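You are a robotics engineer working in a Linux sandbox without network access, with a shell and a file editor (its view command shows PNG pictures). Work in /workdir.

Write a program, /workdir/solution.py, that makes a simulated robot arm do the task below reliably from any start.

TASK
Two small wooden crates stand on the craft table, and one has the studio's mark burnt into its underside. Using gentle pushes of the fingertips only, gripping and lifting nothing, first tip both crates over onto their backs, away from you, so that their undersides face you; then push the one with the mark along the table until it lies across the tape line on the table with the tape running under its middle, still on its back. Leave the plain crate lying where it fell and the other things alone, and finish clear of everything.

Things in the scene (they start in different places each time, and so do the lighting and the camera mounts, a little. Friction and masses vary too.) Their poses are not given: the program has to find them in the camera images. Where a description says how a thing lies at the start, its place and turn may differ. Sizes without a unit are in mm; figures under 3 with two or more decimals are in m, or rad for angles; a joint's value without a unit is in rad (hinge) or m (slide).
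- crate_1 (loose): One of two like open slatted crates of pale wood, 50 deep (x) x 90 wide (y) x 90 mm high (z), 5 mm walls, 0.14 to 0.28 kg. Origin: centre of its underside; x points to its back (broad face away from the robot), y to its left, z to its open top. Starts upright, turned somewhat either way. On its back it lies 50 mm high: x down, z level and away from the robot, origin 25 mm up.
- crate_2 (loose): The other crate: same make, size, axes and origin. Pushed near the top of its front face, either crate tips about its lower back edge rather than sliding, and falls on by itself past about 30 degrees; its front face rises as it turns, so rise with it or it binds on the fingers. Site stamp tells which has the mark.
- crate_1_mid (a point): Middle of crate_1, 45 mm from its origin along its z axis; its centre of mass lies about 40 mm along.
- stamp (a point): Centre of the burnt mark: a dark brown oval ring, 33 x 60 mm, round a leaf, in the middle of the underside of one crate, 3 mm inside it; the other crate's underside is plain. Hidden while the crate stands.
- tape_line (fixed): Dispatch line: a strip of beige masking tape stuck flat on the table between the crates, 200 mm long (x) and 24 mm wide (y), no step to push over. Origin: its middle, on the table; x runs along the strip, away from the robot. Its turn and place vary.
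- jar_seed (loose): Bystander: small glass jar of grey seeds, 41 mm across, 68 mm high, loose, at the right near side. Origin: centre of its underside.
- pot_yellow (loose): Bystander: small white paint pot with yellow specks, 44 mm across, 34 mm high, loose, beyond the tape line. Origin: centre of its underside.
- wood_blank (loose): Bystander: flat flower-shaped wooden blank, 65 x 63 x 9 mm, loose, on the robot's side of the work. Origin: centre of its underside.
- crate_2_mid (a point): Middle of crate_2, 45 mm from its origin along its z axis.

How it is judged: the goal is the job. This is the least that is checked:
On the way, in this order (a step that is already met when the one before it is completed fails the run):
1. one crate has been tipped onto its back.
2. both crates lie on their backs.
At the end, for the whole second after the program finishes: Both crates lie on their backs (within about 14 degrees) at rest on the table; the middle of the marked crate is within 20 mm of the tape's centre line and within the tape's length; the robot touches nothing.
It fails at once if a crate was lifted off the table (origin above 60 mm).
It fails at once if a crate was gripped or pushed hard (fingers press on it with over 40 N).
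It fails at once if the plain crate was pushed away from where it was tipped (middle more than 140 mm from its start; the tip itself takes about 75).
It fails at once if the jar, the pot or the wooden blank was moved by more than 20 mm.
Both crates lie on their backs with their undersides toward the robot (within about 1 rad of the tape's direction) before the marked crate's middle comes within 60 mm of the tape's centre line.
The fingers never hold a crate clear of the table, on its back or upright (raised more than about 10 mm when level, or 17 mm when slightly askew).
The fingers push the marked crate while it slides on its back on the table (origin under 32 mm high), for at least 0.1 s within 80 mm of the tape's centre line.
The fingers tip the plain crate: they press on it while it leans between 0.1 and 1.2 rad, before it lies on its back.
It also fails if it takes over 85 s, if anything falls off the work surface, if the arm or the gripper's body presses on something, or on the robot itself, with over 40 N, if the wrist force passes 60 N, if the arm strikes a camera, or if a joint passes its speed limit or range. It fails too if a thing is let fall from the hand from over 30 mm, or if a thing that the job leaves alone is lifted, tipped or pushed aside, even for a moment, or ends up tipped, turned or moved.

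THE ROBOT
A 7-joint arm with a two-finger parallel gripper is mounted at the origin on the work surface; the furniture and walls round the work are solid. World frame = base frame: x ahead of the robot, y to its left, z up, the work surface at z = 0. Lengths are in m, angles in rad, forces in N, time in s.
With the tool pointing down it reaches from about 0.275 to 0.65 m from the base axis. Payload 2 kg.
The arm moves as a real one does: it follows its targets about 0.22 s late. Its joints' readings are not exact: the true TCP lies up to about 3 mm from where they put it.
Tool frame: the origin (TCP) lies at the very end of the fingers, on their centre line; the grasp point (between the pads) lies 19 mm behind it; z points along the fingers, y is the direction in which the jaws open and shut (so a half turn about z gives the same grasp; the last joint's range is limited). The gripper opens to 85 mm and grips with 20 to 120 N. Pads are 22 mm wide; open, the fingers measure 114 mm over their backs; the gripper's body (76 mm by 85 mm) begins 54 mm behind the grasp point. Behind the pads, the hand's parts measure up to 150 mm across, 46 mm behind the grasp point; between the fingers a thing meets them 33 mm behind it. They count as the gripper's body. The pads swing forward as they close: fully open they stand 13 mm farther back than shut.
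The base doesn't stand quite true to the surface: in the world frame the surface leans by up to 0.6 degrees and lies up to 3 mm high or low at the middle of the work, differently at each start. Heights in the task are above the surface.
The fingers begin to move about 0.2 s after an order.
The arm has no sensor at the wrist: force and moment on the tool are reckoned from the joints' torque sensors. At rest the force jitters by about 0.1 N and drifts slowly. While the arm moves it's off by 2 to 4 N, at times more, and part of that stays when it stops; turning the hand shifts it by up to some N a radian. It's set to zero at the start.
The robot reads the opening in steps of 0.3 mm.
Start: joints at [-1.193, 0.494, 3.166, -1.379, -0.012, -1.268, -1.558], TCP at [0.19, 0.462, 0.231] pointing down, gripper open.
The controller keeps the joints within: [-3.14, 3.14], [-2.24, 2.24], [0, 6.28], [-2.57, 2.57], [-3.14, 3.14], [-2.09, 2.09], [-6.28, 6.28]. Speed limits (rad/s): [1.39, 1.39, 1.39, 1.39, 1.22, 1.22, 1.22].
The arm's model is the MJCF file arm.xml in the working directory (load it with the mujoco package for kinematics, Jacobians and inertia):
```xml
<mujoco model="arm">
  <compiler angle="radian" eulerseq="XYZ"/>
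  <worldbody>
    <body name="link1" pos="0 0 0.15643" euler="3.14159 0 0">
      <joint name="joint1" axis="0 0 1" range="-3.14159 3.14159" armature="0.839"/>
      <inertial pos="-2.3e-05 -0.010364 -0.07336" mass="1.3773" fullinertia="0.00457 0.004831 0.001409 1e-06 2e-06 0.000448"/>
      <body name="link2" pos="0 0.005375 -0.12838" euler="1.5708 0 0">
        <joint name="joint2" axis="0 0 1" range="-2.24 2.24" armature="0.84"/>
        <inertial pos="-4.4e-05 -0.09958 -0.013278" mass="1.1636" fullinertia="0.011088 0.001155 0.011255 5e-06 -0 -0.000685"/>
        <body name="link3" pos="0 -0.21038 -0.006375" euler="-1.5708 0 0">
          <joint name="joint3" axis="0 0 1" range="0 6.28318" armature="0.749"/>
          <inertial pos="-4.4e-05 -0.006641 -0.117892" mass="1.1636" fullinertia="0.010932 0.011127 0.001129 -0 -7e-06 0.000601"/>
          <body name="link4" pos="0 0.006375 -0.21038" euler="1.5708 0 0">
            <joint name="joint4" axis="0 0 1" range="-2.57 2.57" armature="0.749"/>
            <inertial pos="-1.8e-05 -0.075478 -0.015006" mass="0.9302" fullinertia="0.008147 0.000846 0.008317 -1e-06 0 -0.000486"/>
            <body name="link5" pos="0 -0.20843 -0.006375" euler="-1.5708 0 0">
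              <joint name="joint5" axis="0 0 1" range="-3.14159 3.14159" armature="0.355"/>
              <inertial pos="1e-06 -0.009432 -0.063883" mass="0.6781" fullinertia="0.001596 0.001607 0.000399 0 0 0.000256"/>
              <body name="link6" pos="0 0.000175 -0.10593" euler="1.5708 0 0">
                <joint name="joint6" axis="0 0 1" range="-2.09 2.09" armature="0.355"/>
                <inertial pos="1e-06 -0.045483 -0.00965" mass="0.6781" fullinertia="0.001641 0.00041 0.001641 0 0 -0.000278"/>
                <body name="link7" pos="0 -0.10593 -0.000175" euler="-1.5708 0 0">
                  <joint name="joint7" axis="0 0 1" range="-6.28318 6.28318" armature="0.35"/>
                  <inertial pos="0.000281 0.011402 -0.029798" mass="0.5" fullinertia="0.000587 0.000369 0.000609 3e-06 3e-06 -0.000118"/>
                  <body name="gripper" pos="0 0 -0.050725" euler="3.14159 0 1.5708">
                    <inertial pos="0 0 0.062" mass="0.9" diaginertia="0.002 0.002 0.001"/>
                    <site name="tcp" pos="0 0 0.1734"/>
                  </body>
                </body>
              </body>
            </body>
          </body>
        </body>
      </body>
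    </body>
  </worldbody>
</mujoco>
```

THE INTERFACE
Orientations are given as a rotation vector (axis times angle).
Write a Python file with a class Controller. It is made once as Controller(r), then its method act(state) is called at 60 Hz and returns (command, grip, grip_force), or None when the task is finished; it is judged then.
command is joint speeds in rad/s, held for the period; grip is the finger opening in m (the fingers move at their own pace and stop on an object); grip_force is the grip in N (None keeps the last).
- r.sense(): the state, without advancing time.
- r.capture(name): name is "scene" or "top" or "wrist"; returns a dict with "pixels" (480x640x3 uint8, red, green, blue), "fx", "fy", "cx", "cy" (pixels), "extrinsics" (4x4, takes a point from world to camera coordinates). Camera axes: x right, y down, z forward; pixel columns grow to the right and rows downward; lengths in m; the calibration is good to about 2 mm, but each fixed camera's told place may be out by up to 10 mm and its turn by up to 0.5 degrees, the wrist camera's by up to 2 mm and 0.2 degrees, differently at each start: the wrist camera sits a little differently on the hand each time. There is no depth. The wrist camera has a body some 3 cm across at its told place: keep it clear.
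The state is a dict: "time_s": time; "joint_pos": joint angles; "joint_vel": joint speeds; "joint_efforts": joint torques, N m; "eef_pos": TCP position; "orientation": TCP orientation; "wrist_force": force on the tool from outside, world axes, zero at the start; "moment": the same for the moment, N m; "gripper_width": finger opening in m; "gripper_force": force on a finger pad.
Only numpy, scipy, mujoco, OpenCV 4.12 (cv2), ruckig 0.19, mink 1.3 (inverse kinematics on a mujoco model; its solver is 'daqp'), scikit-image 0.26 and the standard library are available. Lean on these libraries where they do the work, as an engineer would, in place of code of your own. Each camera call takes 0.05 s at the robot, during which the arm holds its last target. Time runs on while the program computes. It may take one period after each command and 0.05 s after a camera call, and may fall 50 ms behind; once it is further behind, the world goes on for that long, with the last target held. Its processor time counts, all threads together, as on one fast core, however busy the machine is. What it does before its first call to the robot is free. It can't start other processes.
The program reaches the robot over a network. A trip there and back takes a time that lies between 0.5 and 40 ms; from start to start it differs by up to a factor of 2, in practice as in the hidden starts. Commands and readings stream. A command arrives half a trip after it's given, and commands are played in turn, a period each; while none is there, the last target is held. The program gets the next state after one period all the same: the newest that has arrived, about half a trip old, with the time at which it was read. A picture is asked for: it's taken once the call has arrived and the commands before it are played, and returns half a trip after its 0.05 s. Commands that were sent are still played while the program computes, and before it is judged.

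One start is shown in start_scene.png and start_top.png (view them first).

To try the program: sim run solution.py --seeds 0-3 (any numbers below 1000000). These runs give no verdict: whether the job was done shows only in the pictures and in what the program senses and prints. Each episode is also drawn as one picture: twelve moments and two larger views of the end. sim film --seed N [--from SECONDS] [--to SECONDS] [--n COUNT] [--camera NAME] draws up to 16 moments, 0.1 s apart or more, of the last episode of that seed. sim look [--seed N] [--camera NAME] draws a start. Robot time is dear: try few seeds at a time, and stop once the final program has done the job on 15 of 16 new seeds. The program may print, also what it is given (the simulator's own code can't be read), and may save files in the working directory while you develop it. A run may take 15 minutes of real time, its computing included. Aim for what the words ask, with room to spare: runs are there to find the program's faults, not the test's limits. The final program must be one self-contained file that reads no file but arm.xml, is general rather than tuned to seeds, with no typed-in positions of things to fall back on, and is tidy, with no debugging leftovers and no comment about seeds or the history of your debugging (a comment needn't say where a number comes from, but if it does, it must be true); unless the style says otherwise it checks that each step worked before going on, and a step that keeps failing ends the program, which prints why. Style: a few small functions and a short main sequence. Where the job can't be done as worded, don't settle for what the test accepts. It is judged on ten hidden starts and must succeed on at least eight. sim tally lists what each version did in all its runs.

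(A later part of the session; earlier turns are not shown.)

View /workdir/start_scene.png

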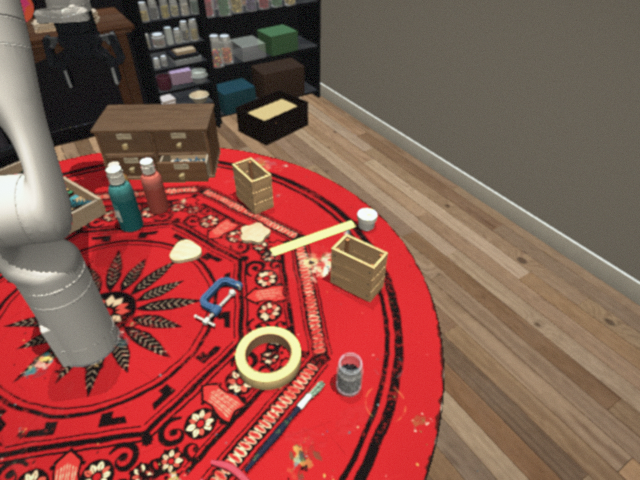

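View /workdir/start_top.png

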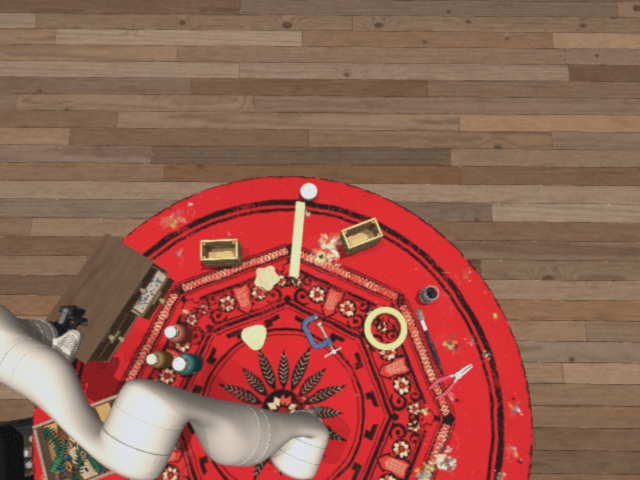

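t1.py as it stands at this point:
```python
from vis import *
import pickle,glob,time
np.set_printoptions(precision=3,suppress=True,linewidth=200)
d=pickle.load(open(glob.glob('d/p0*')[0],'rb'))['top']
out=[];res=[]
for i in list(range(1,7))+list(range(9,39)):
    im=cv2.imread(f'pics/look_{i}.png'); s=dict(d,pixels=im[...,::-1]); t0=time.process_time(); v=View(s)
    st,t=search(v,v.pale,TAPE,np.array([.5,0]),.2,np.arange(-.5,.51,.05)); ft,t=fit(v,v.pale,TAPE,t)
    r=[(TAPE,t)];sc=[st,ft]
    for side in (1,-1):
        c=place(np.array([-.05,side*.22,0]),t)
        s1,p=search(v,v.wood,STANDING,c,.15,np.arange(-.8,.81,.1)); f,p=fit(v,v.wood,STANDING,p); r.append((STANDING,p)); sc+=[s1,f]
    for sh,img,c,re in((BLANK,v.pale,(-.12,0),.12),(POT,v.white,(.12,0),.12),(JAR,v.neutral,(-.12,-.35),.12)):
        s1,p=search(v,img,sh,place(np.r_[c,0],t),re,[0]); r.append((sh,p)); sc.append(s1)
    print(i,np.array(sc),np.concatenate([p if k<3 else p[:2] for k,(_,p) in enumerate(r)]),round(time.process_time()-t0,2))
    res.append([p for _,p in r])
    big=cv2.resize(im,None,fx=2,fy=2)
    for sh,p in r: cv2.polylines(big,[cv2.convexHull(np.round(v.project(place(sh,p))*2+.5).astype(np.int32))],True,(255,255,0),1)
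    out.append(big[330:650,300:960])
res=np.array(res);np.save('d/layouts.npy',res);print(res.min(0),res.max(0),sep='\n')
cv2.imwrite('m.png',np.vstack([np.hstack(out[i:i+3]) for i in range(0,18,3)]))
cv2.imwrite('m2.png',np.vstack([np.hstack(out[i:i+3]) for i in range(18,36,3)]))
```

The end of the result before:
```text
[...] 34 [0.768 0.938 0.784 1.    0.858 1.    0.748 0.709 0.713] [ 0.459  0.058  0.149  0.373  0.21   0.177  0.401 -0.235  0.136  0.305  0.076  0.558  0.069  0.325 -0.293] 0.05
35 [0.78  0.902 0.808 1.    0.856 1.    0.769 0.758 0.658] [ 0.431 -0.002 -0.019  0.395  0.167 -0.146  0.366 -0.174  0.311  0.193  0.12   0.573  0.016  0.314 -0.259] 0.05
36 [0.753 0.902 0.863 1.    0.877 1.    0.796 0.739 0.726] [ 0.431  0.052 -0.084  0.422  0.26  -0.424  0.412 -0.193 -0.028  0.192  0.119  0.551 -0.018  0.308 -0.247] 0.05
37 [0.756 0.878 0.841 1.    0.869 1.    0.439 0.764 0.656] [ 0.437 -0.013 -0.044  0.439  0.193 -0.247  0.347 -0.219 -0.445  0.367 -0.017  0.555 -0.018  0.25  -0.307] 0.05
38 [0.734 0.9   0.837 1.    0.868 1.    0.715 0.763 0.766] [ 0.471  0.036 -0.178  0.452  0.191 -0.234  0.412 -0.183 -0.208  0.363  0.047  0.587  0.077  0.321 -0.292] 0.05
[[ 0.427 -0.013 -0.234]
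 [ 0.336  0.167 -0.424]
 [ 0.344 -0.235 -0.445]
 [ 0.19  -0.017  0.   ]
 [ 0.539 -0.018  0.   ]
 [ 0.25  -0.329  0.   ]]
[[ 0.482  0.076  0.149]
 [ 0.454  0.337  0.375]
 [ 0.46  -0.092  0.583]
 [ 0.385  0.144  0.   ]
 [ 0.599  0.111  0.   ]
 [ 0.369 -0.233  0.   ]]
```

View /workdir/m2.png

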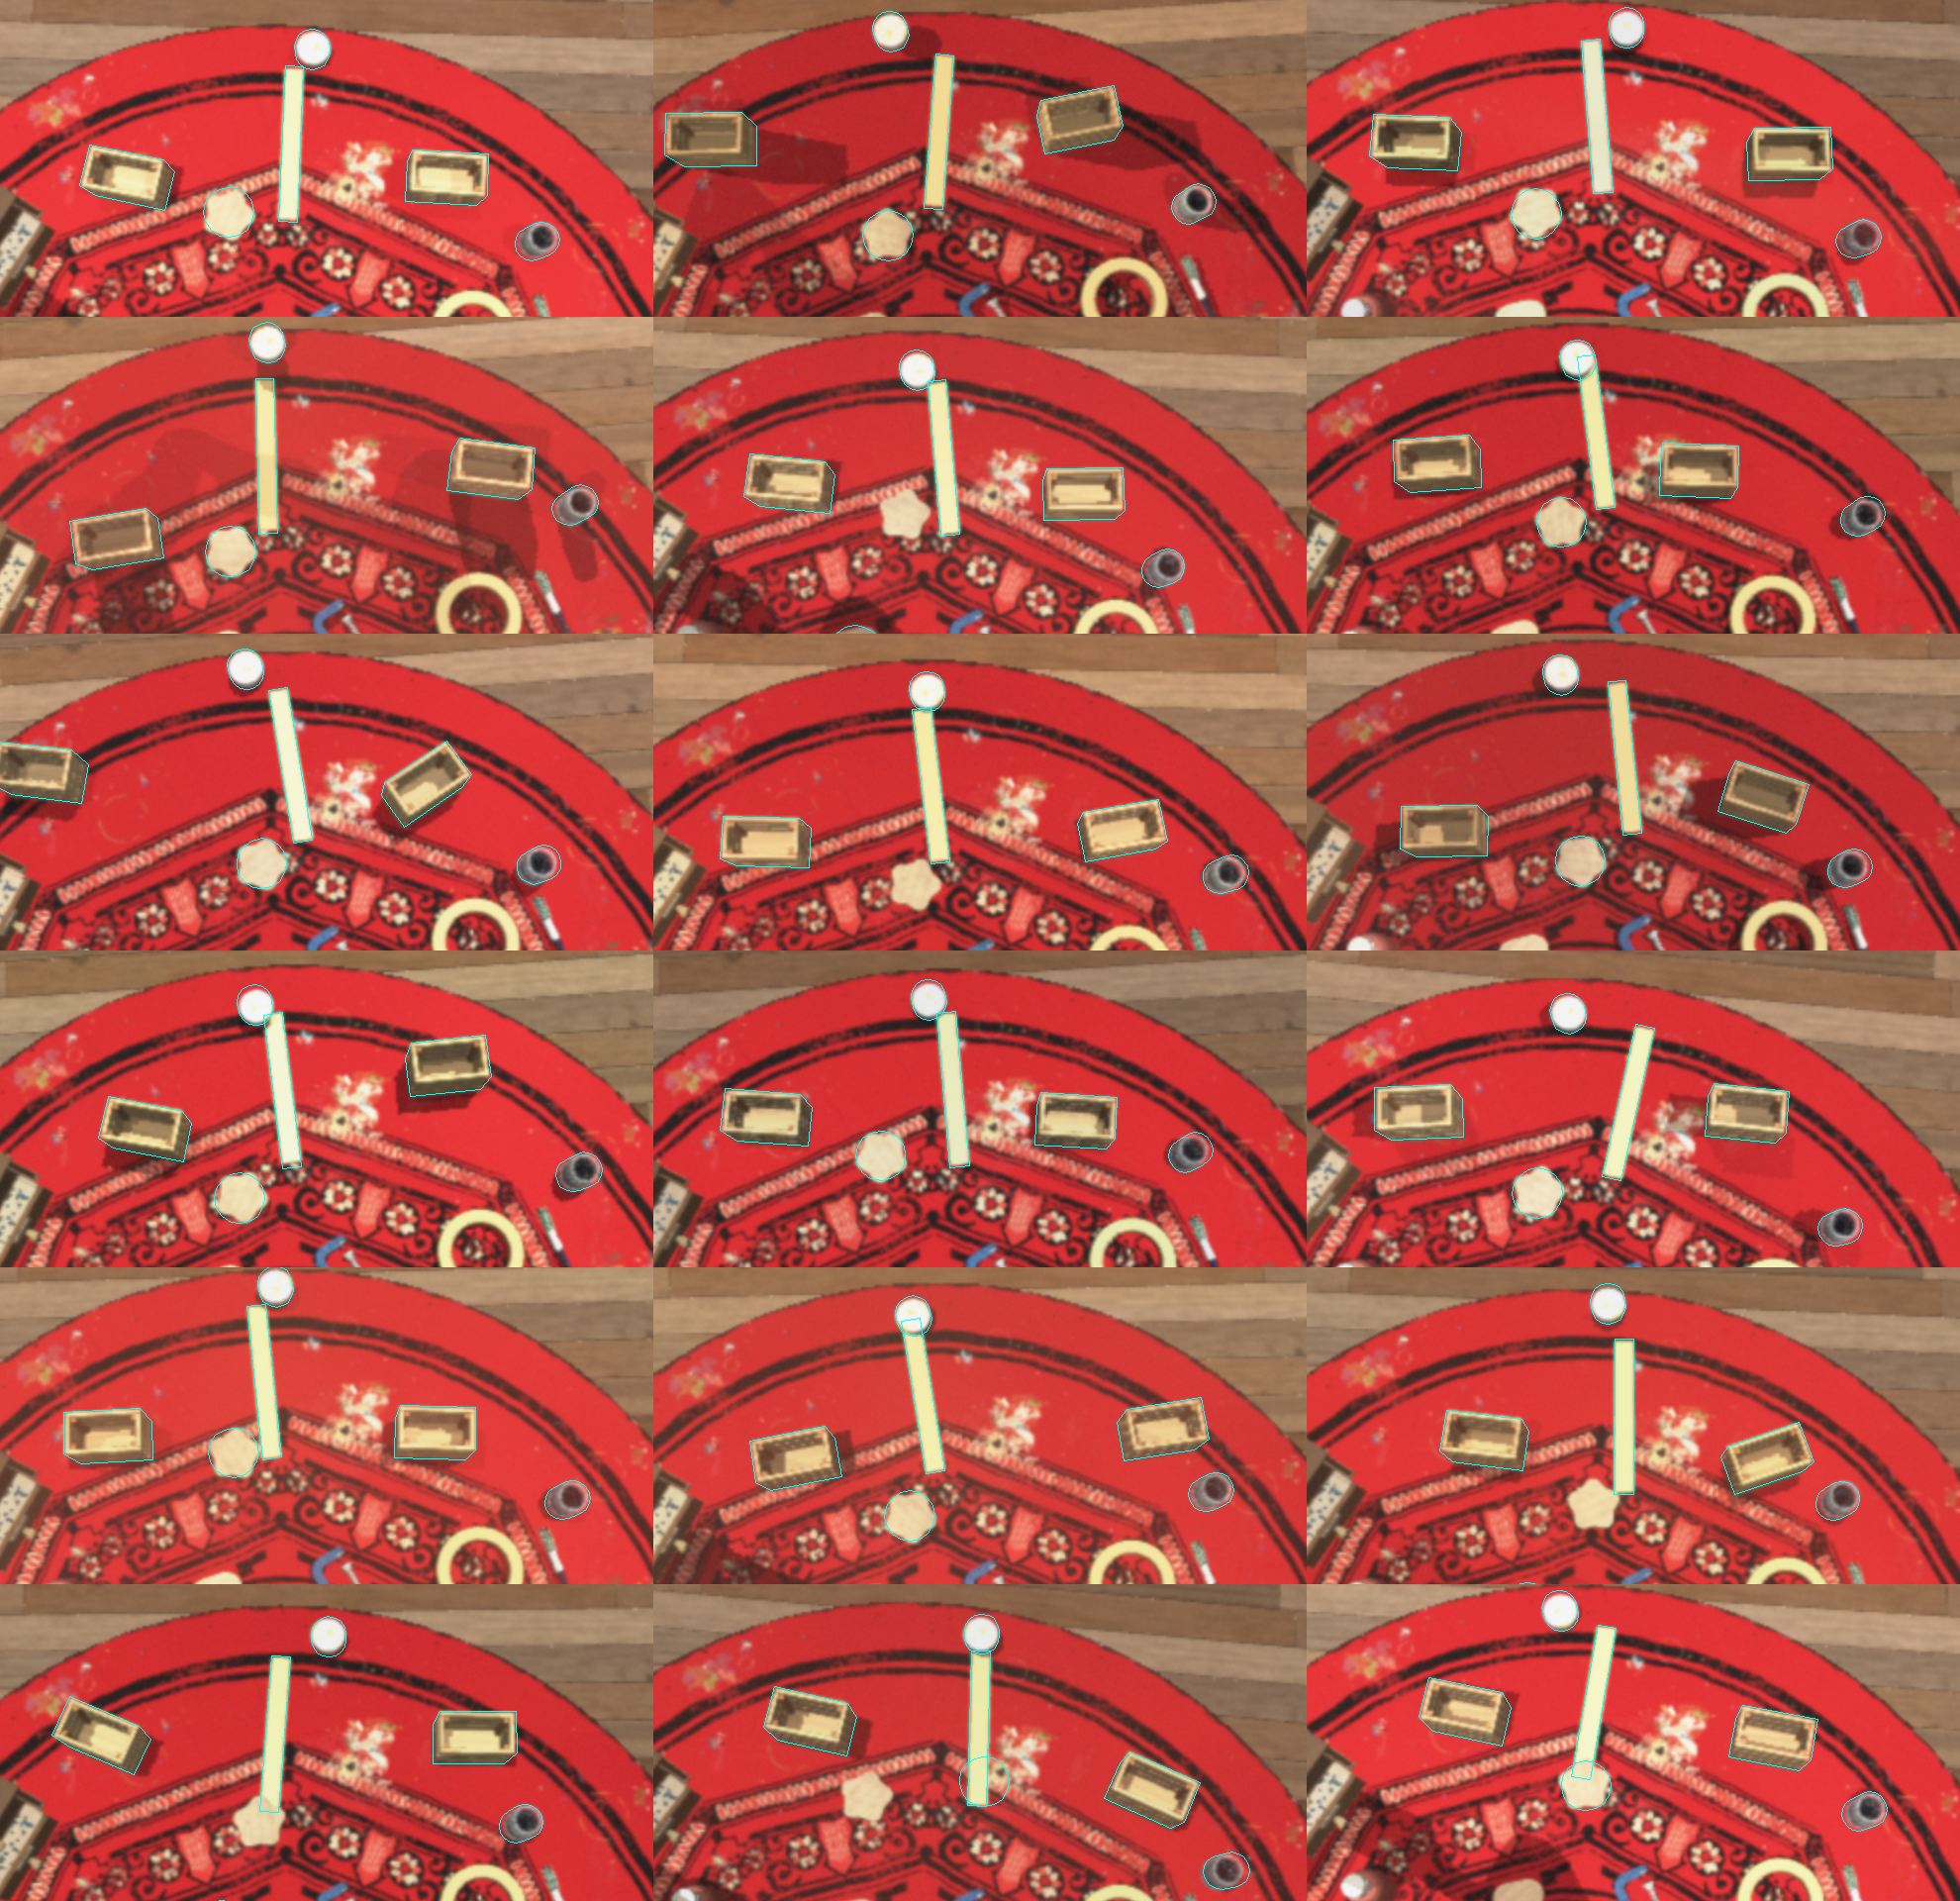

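```bash
cd /workdir; cat > solution.py <<'E'
"""Tip two crates onto their backs, then push the marked one onto the tape line.

A pose on the table is (x, y, yaw); a crate's yaw points away from the robot,
whether it stands or lies. A hand pose is (TCP position, Rotation).
"""
import cv2
import mink
import mujoco
import numpy as np
import ruckig
from scipy.interpolate import CubicSpline
from scipy.ndimage import map_coordinates
from scipy.optimize import least_squares
from scipy.spatial.transform import Rotation, Slerp

PERIOD = 1 / 60
JOINT_SPEED = 0.85          # rad/s
FAST, SLOW = 0.25, 0.04     # m/s, in free space and in contact
FORCE_LIMIT = 25.0          # N
GRIP_FORCE = 20.0           # N
TRIES = 3

DEPTH, WIDTH, HEIGHT = 0.05, 0.09, 0.09     # a standing crate
PAD = 0.011                 # half the width of a fingertip
CAMERA_OFFSET = 0.048       # of the wrist camera from the fingers' centre line
SHUT, SPREAD = 0.004, 0.045  # finger openings for tipping and for sliding
LEAN = 0.2                  # the hand leans so that only the fingertips touch
STANDOFF = 0.018            # gap to a crate as the fingers come down beside it
TIP_HEIGHT, SLIDE_HEIGHT = 0.075, 0.024
ROOM = 0.025                # gap wanted between a sliding crate and other things
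ON_TAPE = 0.010             # accepted distance of the crate's middle from the centre line


class Failure(Exception):
    """A step did not work; the message says why."""


# ---------------------------------------------------------------- geometry

def place(points, pose):
    """Points given in the frame of a table pose, in the world."""
    return Rotation.from_euler("z", pose[2]).apply(points) + [pose[0], pose[1], 0]


def relative(points, poses):
    """(x, y) of world points in the frames of table poses (broadcast)."""
    dx, dy = points[..., 0] - poses[..., 0], points[..., 1] - poses[..., 1]
    c, s = np.cos(poses[..., 2]), np.sin(poses[..., 2])
    return c * dx + s * dy, c * dy - s * dx


def box(x, y, z):
    return np.array([[i * x / 2, j * y / 2, k * z] for i in (-1, 1) for j in (-1, 1) for k in (0, 1)])


def cylinder(diameter, z):
    angles = np.linspace(0, 2 * np.pi, 16, endpoint=False)
    return np.array([[diameter / 2 * np.cos(a), diameter / 2 * np.sin(a), h] for a in angles for h in (0, z)])


def hand(heading, lean):
    """Fingers down, their tips leaning towards `heading`, the jaws across it."""
    return Rotation.from_euler("ZYX", [heading, -lean, np.pi])


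STANDING, LYING, TAPE = box(DEPTH, WIDTH, HEIGHT), box(HEIGHT, WIDTH, DEPTH), box(0.2, 0.024, 0)
BLANK, POT, JAR = cylinder(0.065, 0.009), cylinder(0.044, 0.034), cylinder(0.041, 0.068)


# ------------------------------------------------------------------ vision

class View:
    """A picture, as maps (0..1) of the colours that stand out from the red cloth."""

    def __init__(self, shot):
        lens = np.array([[shot["fx"], 0, shot["cx"]], [0, shot["fy"], shot["cy"]], [0, 0, 1]])
        self.matrix = lens @ np.asarray(shot["extrinsics"])[:3]
        r, g, b = cv2.split(cv2.GaussianBlur(shot["pixels"].astype(np.float32), (0, 0), 0.6))
        not_red = np.clip((g / (r + 10) - 0.35) / 0.3, 0, 1)
        yellow = (g - b) / (g + b + 20)
        self.brightness = (r + g + b) / 765
        self.wood = not_red * np.clip(yellow / 0.14, 0, 1)
        self.pale = not_red * np.clip((g - 70) / 70, 0, 1)
        self.grey = not_red * np.clip((0.1 - yellow) / 0.05, 0, 1)

    def project(self, points):
        p = points @ self.matrix[:, :3].T + self.matrix[:, 3]
        return p[..., :2] / p[..., 2:]


def sample(image, pixels):
    return map_coordinates(image, [pixels[..., 1], pixels[..., 0]], order=1, mode="nearest")


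def search(view, image, shape, centre, reach, yaws=(0.0,)):
    """Pose within `reach` (x, y) of `centre` where the shape's silhouette stands out most, and its contrast."""
    cell, rim = 0.002, 5
    half = int(np.linalg.norm(shape, axis=1).max() / cell) + rim
    span = (np.array(reach) / cell).astype(int)
    corner = centre[:2] - (span + half) * cell
    warp = view.matrix @ [[cell, 0, corner[0]], [0, cell, corner[1]], [0, 0, shape[:, 2].mean()], [0, 0, 1]]
    plan = cv2.warpPerspective(image, warp, tuple(2 * (span + half) + 1), flags=cv2.INTER_LINEAR | cv2.WARP_INVERSE_MAP)
    found = []
    for yaw in yaws:
        pixels = view.project(place(shape, [*centre[:2], yaw]))
        cells = cv2.perspectiveTransform(pixels[None], np.linalg.inv(warp))[0] - span
        inside = np.zeros((2 * half + 1,) * 2, np.float32)
        cv2.fillConvexPoly(inside, cv2.convexHull(np.round(cells).astype(np.int32)), 1)
        around = cv2.dilate(inside, np.ones((2 * rim + 1,) * 2)) - inside
        contrasts = cv2.matchTemplate(plan, inside / inside.sum() - around / around.sum(), cv2.TM_CCORR)
        _, contrast, _, at = cv2.minMaxLoc(contrasts)
        found.append((np.r_[centre[:2] + (at - span) * cell, yaw], contrast))
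    return max(found, key=lambda item: item[1])


def outline(view, shape, pose):
    """Points of the shape along its silhouette, and their outward normals in the picture."""
    pixels = view.project(place(shape, pose))
    hull = cv2.convexHull(pixels.astype(np.float32), returnPoints=False)[:, 0]
    points, normals = [], []
    for a, b in zip(hull, np.roll(hull, -1)):
        du, dv = pixels[b] - pixels[a]
        length = np.hypot(du, dv)
        for along in np.arange(2, length - 2, 2):
            points.append(shape[a] + (shape[b] - shape[a]) * along / length)
            normals.append([dv / length, -du / length])
    return np.array(points), np.array(normals)


def fit(view, image, shape, pose):
    """Pose refined on the picture's edges, and the share of the silhouette that lies on an edge."""
    for reach in (8, 4, 3):
        points, normals = outline(view, shape, pose)
        pixels = view.project(place(points, pose))
        steps = np.arange(-reach, reach + 0.1, 0.25)
        drops = sum(np.sign(gap) * sample(image, pixels[:, None] + (steps - gap)[:, None] * normals[:, None])
                    for gap in (-1.5, -0.5, 0.5, 1.5)) / 2
        edges = pixels + steps[drops.argmax(1), None] * normals
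        sharp = drops.max(1) > 0.3

        def misses(trial):
            return ((view.project(place(points, trial)) - edges) * normals).sum(1)[sharp]

        pose = least_squares(lambda trial: np.r_[misses(trial), (trial - pose) * [100, 100, 1]], pose,
                             loss="soft_l1", x_scale=[0.001, 0.001, 0.02], max_nfev=12).x
    return pose, np.sum(np.abs(misses(pose)) < 2) / len(points)


def find_crate(view, shape, near, reach=(0.05, 0.05)):
    """Pose of a STANDING or LYING crate near a table pose, or None."""
    pose, contrast = search(view, view.wood, shape, near, reach, near[2] + np.linspace(-0.7, 0.7, 15))
    pose, support = fit(view, view.wood, shape, pose)
    return pose if contrast > 0.45 and support > 0.6 else None


def survey(view):
    """The tape's pose, the standing crates' poses (left, right) and the bystanders as discs (x, y, radius)."""
    workspace, size = np.array([0.46, 0.0]), (0.19, 0.25)
    tape, _ = search(view, view.pale, TAPE, workspace, size, np.linspace(-0.6, 0.6, 25))
    tape, support = fit(view, view.pale, TAPE, tape)
    if support < 0.5:
        raise Failure("the tape line is not to be seen")

    def beside_tape(x, y):
        return np.r_[place([x, y, 0], tape)[:2], tape[2]]

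    crates = [find_crate(view, STANDING, beside_tape(-0.05, y), (0.14, 0.15)) for y in (0.22, -0.22)]
    if any(crate is None for crate in crates):
        raise Failure("there is not a standing crate to be seen on each side of the tape")
    discs = []
    for name, shape, image, centre, reach in (
            ("wooden blank", BLANK, view.pale, beside_tape(-0.11, 0), (0.085, 0.2)),
            ("paint pot", POT, view.pale * view.grey, beside_tape(0.12, 0), (0.08, 0.16)),
            ("jar", JAR, view.grey, crates[1] - [0.07, 0.12, 0], (0.16, 0.14))):
        pose, contrast = search(view, image, shape, centre, reach)
        if contrast < 0.3:
            raise Failure(f"the {name} is not to be seen")
        discs.append([*pose[:2], shape[:, 0].max()])
    return tape, crates, np.array(discs)


def mark_strength(view, crate):
    """Share of a lying crate's underside, where the mark would be, that is much darker than the wood beside it."""
    y, z = np.meshgrid(np.linspace(-0.04, 0.04, 81), DEPTH / 2 + np.linspace(-0.017, 0.017, 35))
    face = np.c_[np.full(y.size, -HEIGHT / 2), y.ravel(), z.ravel()]
    patch = sample(view.brightness, view.project(place(face, crate))).reshape(y.shape)
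    wood = np.percentile(patch, 80, axis=1, keepdims=True)
    return np.mean((patch < 0.75 * wood)[np.abs(y) < 0.032])


# ---------------------------------------------------------------- planning

def tipping_path(crate):
    """Hand poses that meet the front face near its top and rise with it about the lower back edge."""
    angles = np.linspace(-0.25, 0.75, 21)
    x = DEPTH / 2 - DEPTH * np.cos(angles) + TIP_HEIGHT * np.sin(angles) - PAD
    z = DEPTH * np.sin(angles) + TIP_HEIGHT * np.cos(angles)
    return [(point, hand(crate[2], LEAN)) for point in place(np.c_[x, 0 * x, z], crate)]


def gaps(poses, half_x, half_y, discs):
    """Distance of each disc from a rectangle at each pose; negative where they overlap."""
    x, y = relative(discs[None], poses[:, None])
    x, y = np.abs(x) - half_x, np.abs(y) - half_y
    return np.hypot(x.clip(0), y.clip(0)) + np.maximum(x, y).clip(max=0) - discs[:, 2]


def rim_discs(crate):
    """The outline of a lying crate as discs of no size."""
    corners = LYING[[0, 2, 6, 4]]
    return place(np.linspace(corners, np.roll(corners, 1, axis=0), 5, endpoint=False).reshape(-1, 3), crate)


def sliding_path(crate, tape, discs):
    """Hand poses that slide a lying crate onto the tape past the discs, and the crate's pose at the end.

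    Two spread fingertips on the outer side wall carry the crate along with
    them as long as the line of the friction force passes between them.
    """
    side = np.sign(relative(crate, tape)[1])
    t = np.linspace(0, 1, 21)[:, None]
    along = np.array([np.cos(tape[2]), np.sin(tape[2]), 0])
    friction_radius, mass_x = 0.055, -0.005

    def route(end_along, bulge, end_turn, finger_x):
        end = tape + end_along * along + [0, 0, end_turn]
        poses = crate + t * (end - crate) + 4 * t * (1 - t) * bulge * along
        fingers = np.vstack([poses[0], poses])
        y = np.full(len(fingers), side * (WIDTH / 2 + PAD))
        y[0] += side * STANDOFF
        c, s = np.cos(fingers[:, 2]), np.sin(fingers[:, 2])
        fingers[:, :2] += np.c_[c * finger_x - s * y, s * finger_x + c * y]
        return poses, fingers, np.vstack([gaps(poses, HEIGHT / 2, WIDTH / 2, discs),
                                          gaps(fingers, SPREAD / 2 + 0.02, PAD, discs)])

    def costs(choice):
        poses, _, room = route(*choice)
        dx, dy = relative(poses[1:], poses[:-1])
        force_x = mass_x + (friction_radius ** 2 * np.diff(poses[:, 2]) + side * WIDTH / 2 * dx) / dy
        return np.r_[(ROOM - room).clip(0).max(1) / 0.008, ((force_x - choice[3]) / 0.025) ** 2,
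                     (dx / dy / 0.45) ** 2, choice / [0.06, 0.04, 0.5, 0.012]]

    limits = np.array([0.06, 0.04, 0.7, 0.012])
    start = np.clip([relative(crate, tape)[0], 0, crate[2] - tape[2], 0], -0.9 * limits, 0.9 * limits)
    poses, fingers, room = route(*least_squares(costs, start, bounds=(-limits, limits), x_scale=limits, max_nfev=40).x)
    if room.min() < 0:
        raise Failure("there is no free way to push the marked crate to the tape")
    return [(np.array([x, y, SLIDE_HEIGHT]), hand(yaw - side * np.pi / 2, LEAN)) for x, y, yaw in fingers], poses[-1]


def viewpoint(target, height, heading, lean, distance):
    """Hand pose with the wrist camera on a point above `target`, the fingertips `distance` short of it."""
    rotation = hand(heading, lean)
    return np.r_[target[:2], height] + rotation.apply([CAMERA_OFFSET, 0, -distance]), rotation


def raised(pose, z):
    return np.r_[pose[0][:2], z], pose[1]


# ------------------------------------------------------------------ motion

class Arm:
    """Moves are generators that yield one joint speed command a period."""

    def __init__(self, robot):
        model = mujoco.MjModel.from_xml_path("arm.xml")
        self.robot = robot
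        self.state = robot.sense()
        self.opening = SHUT
        self.target = np.array(self.state["joint_pos"])
        self.config = mink.Configuration(model)
        self.limits = [mink.ConfigurationLimit(model, min_distance_from_limits=0.04)]
        self.tcp = mink.FrameTask("tcp", "site", position_cost=1.0, orientation_cost=0.3)
        self.elbow_up = mink.PostureTask(model, cost=[0, 0, 0.01, 0, 0, 0, 0])
        self.elbow_up.set_target(self.target)

    def pose(self):
        """The hand pose last commanded."""
        self.config.update(self.target)
        matrix = self.config.get_transform_frame_to_world("tcp", "site").as_matrix()
        return matrix[:3, 3], Rotation.from_matrix(matrix[:3, :3])

    def solve(self, poses):
        """Joint angles from the present target through the hand poses."""
        self.config.update(self.target)
        joints = [self.target]
        for position, rotation in poses:
            self.tcp.set_target(mink.SE3(np.r_[rotation.as_quat()[[3, 0, 1, 2]], position]))
            for _ in range(3):
                step = mink.solve_ik(self.config, [self.tcp, self.elbow_up], 1.0, "daqp", 1e-6, limits=self.limits)
                self.config.integrate_inplace(step, 1.0)
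            error = self.tcp.compute_error(self.config)
            if np.linalg.norm(error[:3]) > 0.003 or np.linalg.norm(error[3:]) > 0.03:
                raise Failure(f"the hand cannot reach {np.round(position, 3)}")
            joints.append(self.config.q)
        return np.array(joints)

    def follow(self, poses, speed, guarded=True):
        """Pass smoothly through closely spaced hand poses and stop at the last."""
        travel = np.linalg.norm(np.diff([self.pose()[0]] + [pose[0] for pose in poses], axis=0), axis=1)
        joints = self.solve(poses)
        durations = np.maximum(travel / speed, np.abs(np.diff(joints, axis=0)).max(1) / JOINT_SPEED)
        path = CubicSpline(np.r_[0, np.cumsum(durations + 1e-4)], joints)
        goal, timing = ruckig.InputParameter(1), ruckig.Trajectory(1)
        goal.target_position = [path.x[-1]]
        goal.max_velocity, goal.max_acceleration, goal.max_jerk = [1.0], [3.0], [20.0]
        ruckig.Ruckig(1).calculate(goal, timing)
        for time in np.arange(PERIOD, timing.duration + PERIOD, PERIOD):
            if guarded and np.linalg.norm(self.state["wrist_force"]) > FORCE_LIMIT:
                raise Failure("the hand met something hard")
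            previous, self.target = self.target, path(timing.at_time(min(time, timing.duration))[0][0])
            yield (self.target - previous) / PERIOD

    def move(self, pose, speed=FAST, guarded=True):
        """Go straight to a hand pose."""
        position, rotation = self.pose()
        t = np.linspace(0, 1, 16)[1:]
        rotations = Slerp([0, 1], Rotation.concatenate([rotation, pose[1]]))(t)
        yield from self.follow(list(zip(position + t[:, None] * (pose[0] - position), rotations)), speed, guarded)

    def settle(self):
        """Wait for the arm to catch up with its target."""
        for tick in range(90):
            if tick > 18 and np.abs(self.state["joint_vel"]).max() < 0.01:
                return
            yield np.zeros(7)

    def look(self, pose):
        yield from self.move(pose)
        yield from self.settle()
        return View(self.robot.capture("wrist"))

    def stroke(self, path, clear_height):
        """Come down on the start of a path, push along it, and leave upwards, drawing back."""
        yield from self.move(raised(path[0], clear_height))
        yield from self.move(path[0], FAST / 2)
        yield from self.settle()
        yield from self.follow(path[1:], SLOW)
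        yield from self.settle()
        position, rotation = path[-1]
        away = position + rotation.apply([-0.008, 0, -0.012]), rotation
        yield from self.move(away, FAST / 2)
        yield from self.move(raised(away, clear_height))


# -------------------------------------------------------------------- task

def measure_standing(arm, guess):
    for _ in range(TRIES):
        view = yield from arm.look(viewpoint(guess, HEIGHT, guess[2], LEAN, 0.12))
        crate = find_crate(view, STANDING, guess)
        if crate is not None:
            return crate
    raise Failure("a crate is neither standing nor lying where it should be")


def tip_over(arm, crate, heading):
    """Tip a standing crate onto its back; returns its new pose and how marked its underside looks."""
    for _ in range(TRIES):
        yield from arm.stroke(tipping_path(crate), HEIGHT + 0.04)
        expected = np.r_[place([(DEPTH + HEIGHT) / 2, 0, 0], crate)[:2], crate[2]]
        view = yield from arm.look(viewpoint(expected, DEPTH / 2, heading, 0.55, 0.15))
        lying = find_crate(view, LYING, expected)
        if lying is not None:
            return lying, mark_strength(view, lying)
        crate = yield from measure_standing(arm, (crate + expected) / 2)
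    raise Failure("a crate will not tip over")


def measure_lying(arm, guess, heading):
    for _ in range(TRIES):
        view = yield from arm.look(viewpoint(guess, DEPTH, heading, 0.0, 0.14))
        crate = find_crate(view, LYING, guess, (0.07, 0.07))
        if crate is not None:
            return crate
    raise Failure("the marked crate is not lying where it should be")


def deliver(arm, crate, tape, discs):
    """Push a lying crate until its middle is seen over the tape's centre line."""
    heading = tape[2] - np.sign(relative(crate, tape)[1]) * np.pi / 2
    crate = yield from measure_lying(arm, crate, heading)
    for _ in range(TRIES):
        path, expected = sliding_path(crate, tape, discs)
        yield from arm.stroke(path, DEPTH + 0.06)
        crate = yield from measure_lying(arm, expected, heading)
        along, across = relative(crate, tape)
        if abs(across) < ON_TAPE and abs(along) < 0.08:
            return across
    raise Failure("the marked crate will not come to rest on the tape")


def job(arm):
    tape, guesses, discs = survey(View(arm.robot.capture("top")))
    crates, marks, errors = [], [], []
    for guess in guesses:
        standing = yield from measure_standing(arm, guess)
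        lying, mark = yield from tip_over(arm, standing, tape[2])
        crates.append(lying)
        marks.append(mark)
        errors.append(standing - guess)

    # The wrist camera's view of the crates corrects what the top camera saw.
    shift = np.r_[np.mean(errors, axis=0)[:2], 0]
    plain, marked = np.argsort(marks)
    if marks[marked] < 2 * marks[plain] + 0.03:
        raise Failure("the undersides look alike")
    across = yield from deliver(arm, crates[marked], tape + shift, np.vstack([discs + shift, rim_discs(crates[plain])]))
    print(f"Done: the marked crate lies {abs(across) * 1000:.0f} mm from the tape's centre line.")


def main(arm):
    try:
        yield from job(arm)
    except Failure as reason:
        print(f"Stopped: {reason}.")
        pose = arm.pose()
        yield from arm.move(raised(pose, max(pose[0][2], 0.15) + 0.01), FAST / 2, guarded=False)
    yield from arm.settle()


class Controller:
    def __init__(self, r):
        self.arm = Arm(r)
        self.commands = main(self.arm)

    def act(self, state):
        self.arm.state = state
        command = next(self.commands, None)
        return None if command is None else (command, self.arm.opening, GRIP_FORCE)
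E
python - <<'E'
import re
s=open('solution.py').read()
s=s.replace("""    crate = yield from measure_lying(arm, crate, heading)
    for _""","""    crate = yield from measure_lying(arm, crate, heading)
    arm.opening = SPREAD
    for _""")
open('solution.py','w').write(s)
E
cat > t2.py <<'E'
from solution import *
import pickle,glob,time
np.set_printoptions(precision=3,suppress=True,linewidth=200)
D=pickle.load(open(glob.glob('d/p0*')[0],'rb'));d=D['top']
class R:
    def sense(s): return D['st']
import solution as S
for i in list(range(1,7))+list(range(9,39)):
    im=cv2.imread(f'pics/look_{i}.png'); v=View(dict(d,pixels=im[...,::-1].copy()))
    tape,cr,discs=survey(v)
    ly=[np.r_[place([.073,0,0],c)[:2],c[2]] for c in cr]
    o=f'{i} blank {discs[0,:2]}'
    for k in (0,1):
        ds=np.vstack([discs,rim_discs(ly[1-k])]); t0=time.process_time()
        try: path,end=sliding_path(ly[k],tape,ds)
        except Failure as e: o+=' | '+str(e); continue
        dt=time.process_time()-t0
        side=1-2*k
        yaw=np.array([np.arctan2(*r.apply([1,0,0])[[1,0]])+side*np.pi/2 for p,r in path[1:]])
        P=np.array([p for p,r in path[1:]]); fx=relative(P[0],ly[k])[0]
        poses=np.array([np.r_[place([-fx,-side*.056,0],[*p[:2],y])[:2],y] for p,y in zip(P,yaw)])
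        dx,dy=relative(poses[1:],poses[:-1]); e=-.005+(.055**2*np.diff(yaw)+side*.045*dx)/dy-fx
        arm=Arm(R()); Q=[];n=0
        def run(g):
            for c in g: Q.append(np.r_[arm.target,c])
        for c,l in zip(cr,ly):
            run(arm.move(viewpoint(c,HEIGHT,c[2],LEAN,.12))); run(arm.stroke(tipping_path(c),.13)); run(arm.move(viewpoint(l,.025,tape[2],.55,.15)))
        h=tape[2]-side*np.pi/2
        run(arm.move(viewpoint(ly[k],.05,h,0,.14))); run(arm.stroke(path,.11)); run(arm.move(viewpoint(end,.05,h,0,.14)))
        Q=np.abs(np.array(Q))
        o+=f' | gap {gaps(poses,.045,.045,ds).min()*1e3:3.0f} al {relative(end,tape)[0]*1e3:3.0f} yaw {ly[k][2]-tape[2]:5.2f}>{end[2]-tape[2]:5.2f} slip {abs(dx/dy).max():.2f} e {abs(e).max()*1e3:2.0f} fx {fx*1e3:3.0f} cpu {dt:.2f} T {len(Q)/60:.0f} q4 {Q[:,3].max():.2f} q6 {Q[:,5].max():.2f} v {Q[:,7:].max():.2f}'
    print(o)
E
python t2.py
```

```text
1 blank [0.327 0.114] | gap  25 al  14 yaw  0.18>-0.11 slip 0.12 e  4 fx   1 cpu 0.01 T 37 q4 2.13 q6 1.33 v 0.86 | gap  39 al   0 yaw  0.14> 0.03 slip 0.07 e  4 fx  -1 cpu 0.01 T 36 q4 2.11 q6 1.28 v 0.86
2 blank [0.356 0.109] | gap  37 al   4 yaw -0.16>-0.05 slip 0.08 e  4 fx  -0 cpu 0.02 T 36 q4 2.25 q6 1.41 v 0.85 | gap  41 al   4 yaw  0.02> 0.03 slip 0.06 e  2 fx  -0 cpu 0.01 T 32 q4 2.25 q6 1.27 v 0.85
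3 blank [0.336 0.11 ] | gap  38 al  10 yaw  0.19>-0.05 slip 0.11 e  3 fx   0 cpu 0.01 T 38 q4 2.22 q6 1.27 v 0.86 | gap  46 al  -4 yaw -0.02>-0.01 slip 0.03 e  4 fx   0 cpu 0.01 T 35 q4 2.22 q6 1.27 v 0.86
4 blank [0.317 0.091] | gap  24 al -19 yaw -0.03>-0.09 slip 0.13 e  4 fx  -0 cpu 0.01 T 37 q4 2.26 q6 1.42 v 0.86 | gap  24 al -20 yaw -0.20> 0.19 slip 0.16 e  6 fx   1 cpu 0.01 T 34 q4 2.26 q6 1.27 v 0.86
5 blank [0.299 0.134] | gap  46 al -20 yaw -0.27> 0.00 slip 0.04 e  7 fx  -3 cpu 0.01 T 36 q4 2.15 q6 1.33 v 0.85 | gap  25 al   0 yaw -0.13> 0.07 slip 0.12 e  2 fx   0 cpu 0.01 T 36 q4 2.15 q6 1.27 v 0.85
6 blank [0.354 0.058] | gap  25 al  -5 yaw  0.18> 0.06 slip 0.06 e  3 fx  -0 cpu 0.03 T 35 q4 2.16 q6 1.29 v 0.85 | gap  11 al  60 yaw -0.01> 0.01 slip 0.30 e  6 fx   3 cpu 0.01 T 31 q4 2.16 q6 1.27 v 0.85
9 blank [0.333 0.072] | gap  32 al -12 yaw -0.07>-0.01 slip 0.01 e  5 fx  -1 cpu 0.01 T 35 q4 2.26 q6 1.27 v 0.85 | gap  24 al  -9 yaw -0.16> 0.16 slip 0.18 e  6 fx   1 cpu 0.01 T 36 q4 2.26 q6 1.27 v 0.85
10 blank [0.347 0.083] | gap  11 al  22 yaw -0.34> 0.02 slip 0.55 e 24 fx -12 cpu 0.01 T 36 q4 2.36 q6 1.27 v 0.87 | gap  24 al   1 yaw  0.07>-0.21 slip 0.08 e  8 fx  -6 cpu 0.01 T 33 q4 2.36 q6 1.27 v 0.87
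11 blank [0.346 0.096] | gap  25 al -14 yaw -0.01> 0.06 slip 0.07 e  6 fx  -3 cpu 0.01 T 37 q4 2.26 q6 1.37 v 0.86 | gap  25 al  18 yaw  0.06> 0.08 slip 0.09 e  0 fx  -0 cpu 0.01 T 31 q4 2.26 q6 1.27 v 0.86
12 blank [0.381 0.096] | gap  34 al  -1 yaw  0.05> 0.00 slip 0.04 e  3 fx  -0 cpu 0.01 T 36 q4 2.27 q6 1.34 v 0.86 | gap  37 al  -9 yaw  0.14> 0.02 slip 0.05 e  5 fx  -1 cpu 0.01 T 32 q4 2.27 q6 1.27 v 0.86
13 blank [0.355 0.07 ] | gap   6 al  11 yaw  0.13>-0.16 slip 0.66 e 26 fx   4 cpu 0.01 T 36 q4 2.13 q6 1.27 v 0.86 | gap  23 al  24 yaw  0.23> 0.13 slip 0.10 e  5 fx  -1 cpu 0.03 T 33 q4 2.13 q6 1.28 v 0.86
14 blank [0.34 0.09] | gap  25 al -22 yaw -0.23> 0.03 slip 0.07 e  8 fx  -5 cpu 0.01 T 36 q4 2.14 q6 1.33 v 0.86 | gap  25 al   1 yaw -0.03> 0.11 slip 0.13 e  2 fx   0 cpu 0.01 T 36 q4 2.14 q6 1.28 v 0.86
15 blank [0.331 0.127] | gap  39 al  -0 yaw -0.11>-0.02 slip 0.07 e  4 fx  -1 cpu 0.01 T 36 q4 2.12 q6 1.44 v 0.86 | gap  25 al  17 yaw  0.19> 0.15 slip 0.11 e  1 fx  -0 cpu 0.01 T 33 q4 2.12 q6 1.27 v 0.86
16 blank [0.322 0.121] | gap  47 al   5 yaw  0.21>-0.02 slip 0.11 e  2 fx   0 cpu 0.01 T 39 q4 2.21 q6 1.33 v 0.85 | gap  56 al   0 yaw  0.22> 0.04 slip 0.08 e  5 fx  -1 cpu 0.01 T 33 q4 2.21 q6 1.27 v 0.86
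17 blank [0.37 0.07] | gap  24 al  14 yaw -0.09>-0.32 slip 0.20 e  7 fx   1 cpu 0.01 T 37 q4 2.28 q6 1.36 v 0.85 | gap  25 al  24 yaw -0.18> 0.02 slip 0.08 e  3 fx   0 cpu 0.01 T 32 q4 2.28 q6 1.27 v 0.85
18 blank [0.365 0.106] | gap  16 al  -7 yaw  0.18>-0.08 slip 0.05 e  2 fx   1 cpu 0.03 T 37 q4 2.24 q6 1.27 v 0.86 | gap  16 al  -5 yaw -0.25> 0.04 slip 0.37 e 13 fx   2 cpu 0.02 T 36 q4 2.24 q6 1.27 v 0.86
19 blank [0.361 0.07 ] | gap  25 al  18 yaw  0.34>-0.05 slip 0.12 e  5 fx   1 cpu 0.01 T 38 q4 2.24 q6 1.27 v 0.86 | gap  25 al  18 yaw -0.05>-0.10 slip 0.07 e  7 fx  -2 cpu 0.01 T 36 q4 2.24 q6 1.27 v 0.86
20 blank [0.318 0.067] | gap  13 al -27 yaw -0.34>-0.55 slip 0.41 e 14 fx   2 cpu 0.01 T 37 q4 2.35 q6 1.39 v 0.85 | gap  39 al  -2 yaw -0.24>-0.01 slip 0.06 e  4 fx  -0 cpu 0.01 T 33 q4 2.35 q6 1.27 v 0.85
21 blank [0.351 0.111] | gap  23 al  14 yaw -0.17> 0.03 slip 0.18 e 11 fx  -5 cpu 0.01 T 36 q4 2.29 q6 1.29 v 0.85 | gap  31 al  10 yaw -0.03> 0.06 slip 0.09 e  0 fx  -0 cpu 0.01 T 33 q4 2.29 q6 1.27 v 0.85
22 blank [0.323 0.105] | gap  31 al  11 yaw  0.08>-0.08 slip 0.11 e  2 fx   0 cpu 0.01 T 37 q4 2.10 q6 1.56 v 0.85 | gap  36 al  31 yaw  0.27> 0.18 slip 0.12 e  2 fx  -0 cpu 0.01 T 33 q4 2.10 q6 1.29 v 0.85
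23 blank [0.35  0.111] | gap  32 al   8 yaw -0.13>-0.07 slip 0.09 e  2 fx  -0 cpu 0.01 T 37 q4 2.13 q6 1.40 v 0.85 | gap  38 al  -1 yaw -0.07>-0.01 slip 0.04 e  3 fx  -0 cpu 0.01 T 34 q4 2.13 q6 1.27 v 0.85
24 blank [0.322 0.109] | gap  29 al  -9 yaw  0.14> 0.03 slip 0.06 e  5 fx  -1 cpu 0.02 T 37 q4 2.26 q6 1.27 v 0.87 | gap  51 al  16 yaw -0.17> 0.10 slip 0.13 e  3 fx   0 cpu 0.01 T 36 q4 2.26 q6 1.27 v 0.87
25 blank [0.372 0.085] | gap  16 al  23 yaw -0.19>-0.09 slip 0.03 e  8 fx  -1 cpu 0.03 T 36 q4 2.31 q6 1.28 v 0.85 | gap  16 al  20 yaw -0.07>-0.17 slip 0.08 e  9 fx  -0 cpu 0.02 T 33 q4 2.31 q6 1.27 v 0.85
26 blank [0.358 0.079] | gap  24 al -11 yaw -0.07>-0.30 slip 0.20 e  7 fx   1 cpu 0.01 T 36 q4 2.28 q6 1.30 v 0.86 | gap  25 al  -1 yaw -0.17> 0.03 slip 0.08 e  3 fx   0 cpu 0.01 T 31 q4 2.28 q6 1.27 v 0.86
27 blank [0.327 0.068] | gap  22 al  20 yaw -0.29>-0.05 slip 0.12 e  4 fx  -0 cpu 0.02 T 39 q4 2.21 q6 1.71 v 0.86 | gap  24 al -22 yaw  0.44>-0.08 slip 0.04 e  9 fx  -8 cpu 0.01 T 32 q4 2.21 q6 1.28 v 0.86
28 blank [0.301 0.071] | gap  41 al  -6 yaw -0.15>-0.01 slip 0.05 e  5 fx  -1 cpu 0.01 T 37 q4 2.25 q6 1.27 v 0.86 | gap  33 al -15 yaw  0.06>-0.04 slip 0.05 e  6 fx  -3 cpu 0.01 T 34 q4 2.25 q6 1.27 v 0.86
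29 blank [0.33  0.054] | gap  38 al -11 yaw -0.09> 0.02 slip 0.03 e  6 fx  -2 cpu 0.01 T 37 q4 2.25 q6 1.27 v 0.86 | gap  37 al  15 yaw -0.41> 0.03 slip 0.11 e  5 fx   1 cpu 0.01 T 34 q4 2.25 q6 1.27 v 0.86
30 blank [0.308 0.096] | gap  44 al  -8 yaw -0.33>-0.05 slip 0.08 e  6 fx  -2 cpu 0.02 T 35 q4 2.19 q6 1.27 v 0.86 | gap  24 al  15 yaw -0.03> 0.27 slip 0.15 e  5 fx   1 cpu 0.01 T 34 q4 2.19 q6 1.31 v 0.86
31 blank [0.359 0.111] | gap  25 al  12 yaw -0.16>-0.07 slip 0.07 e  5 fx  -1 cpu 0.01 T 37 q4 2.30 q6 1.33 v 0.85 | gap  34 al   9 yaw -0.15> 0.03 slip 0.08 e  2 fx   0 cpu 0.01 T 32 q4 2.30 q6 1.27 v 0.85
32 blank [0.312 0.108] | gap  24 al  -6 yaw  0.26>-0.13 slip 0.20 e  8 fx   1 cpu 0.01 T 37 q4 2.26 q6 1.31 v 0.86 | gap  26 al  42 yaw  0.11> 0.20 slip 0.12 e  2 fx   0 cpu 0.01 T 32 q4 2.26 q6 1.27 v 0.86
33 blank [0.383 0.106] | gap  25 al  12 yaw -0.06>-0.01 slip 0.07 e  7 fx  -2 cpu 0.01 T 36 q4 2.26 q6 1.30 v 0.86 | gap  25 al   9 yaw -0.14>-0.09 slip 0.05 e  5 fx  -2 cpu 0.01 T 34 q4 2.26 q6 1.27 v 0.86
34 blank [0.304 0.076] | gap  27 al   3 yaw  0.02>-0.02 slip 0.06 e  2 fx  -0 cpu 0.01 T 36 q4 2.24 q6 1.27 v 0.85 | gap  41 al  -9 yaw -0.02>-0.04 slip 0.04 e  5 fx  -2 cpu 0.01 T 36 q4 2.24 q6 1.31 v 0.85
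35 blank [0.316 0.038] | gap  46 al   7 yaw -0.13>-0.05 slip 0.08 e  3 fx  -0 cpu 0.01 T 36 q4 2.29 q6 1.27 v 0.86 | gap  25 al -14 yaw  0.33>-0.06 slip 0.03 e  8 fx  -6 cpu 0.01 T 33 q4 2.29 q6 1.27 v 0.86
36 blank [0.318 0.073] | gap  31 al  -6 yaw -0.34>-0.04 slip 0.08 e  6 fx  -2 cpu 0.01 T 36 q4 2.15 q6 1.46 v 0.86 | gap  24 al   7 yaw  0.06> 0.25 slip 0.19 e  5 fx   1 cpu 0.01 T 35 q4 2.15 q6 1.27 v 0.86
37 blank [0.352 0.13 ] | gap  28 al  15 yaw -0.21>-0.11 slip 0.10 e  2 fx  -0 cpu 0.01 T 37 q4 2.32 q6 1.35 v 0.86 | gap  32 al  13 yaw -0.40> 0.04 slip 0.13 e  5 fx   1 cpu 0.01 T 35 q4 2.32 q6 1.27 v 0.86
38 blank [0.365 0.049] | gap  23 al  -0 yaw -0.05>-0.15 slip 0.20 e  6 fx   0 cpu 0.01 T 34 q4 2.19 q6 1.38 v 0.85 | gap  26 al  19 yaw -0.03> 0.13 slip 0.12 e  2 fx   0 cpu 0.01 T 34 q4 2.19 q6 1.27 v 0.85
```

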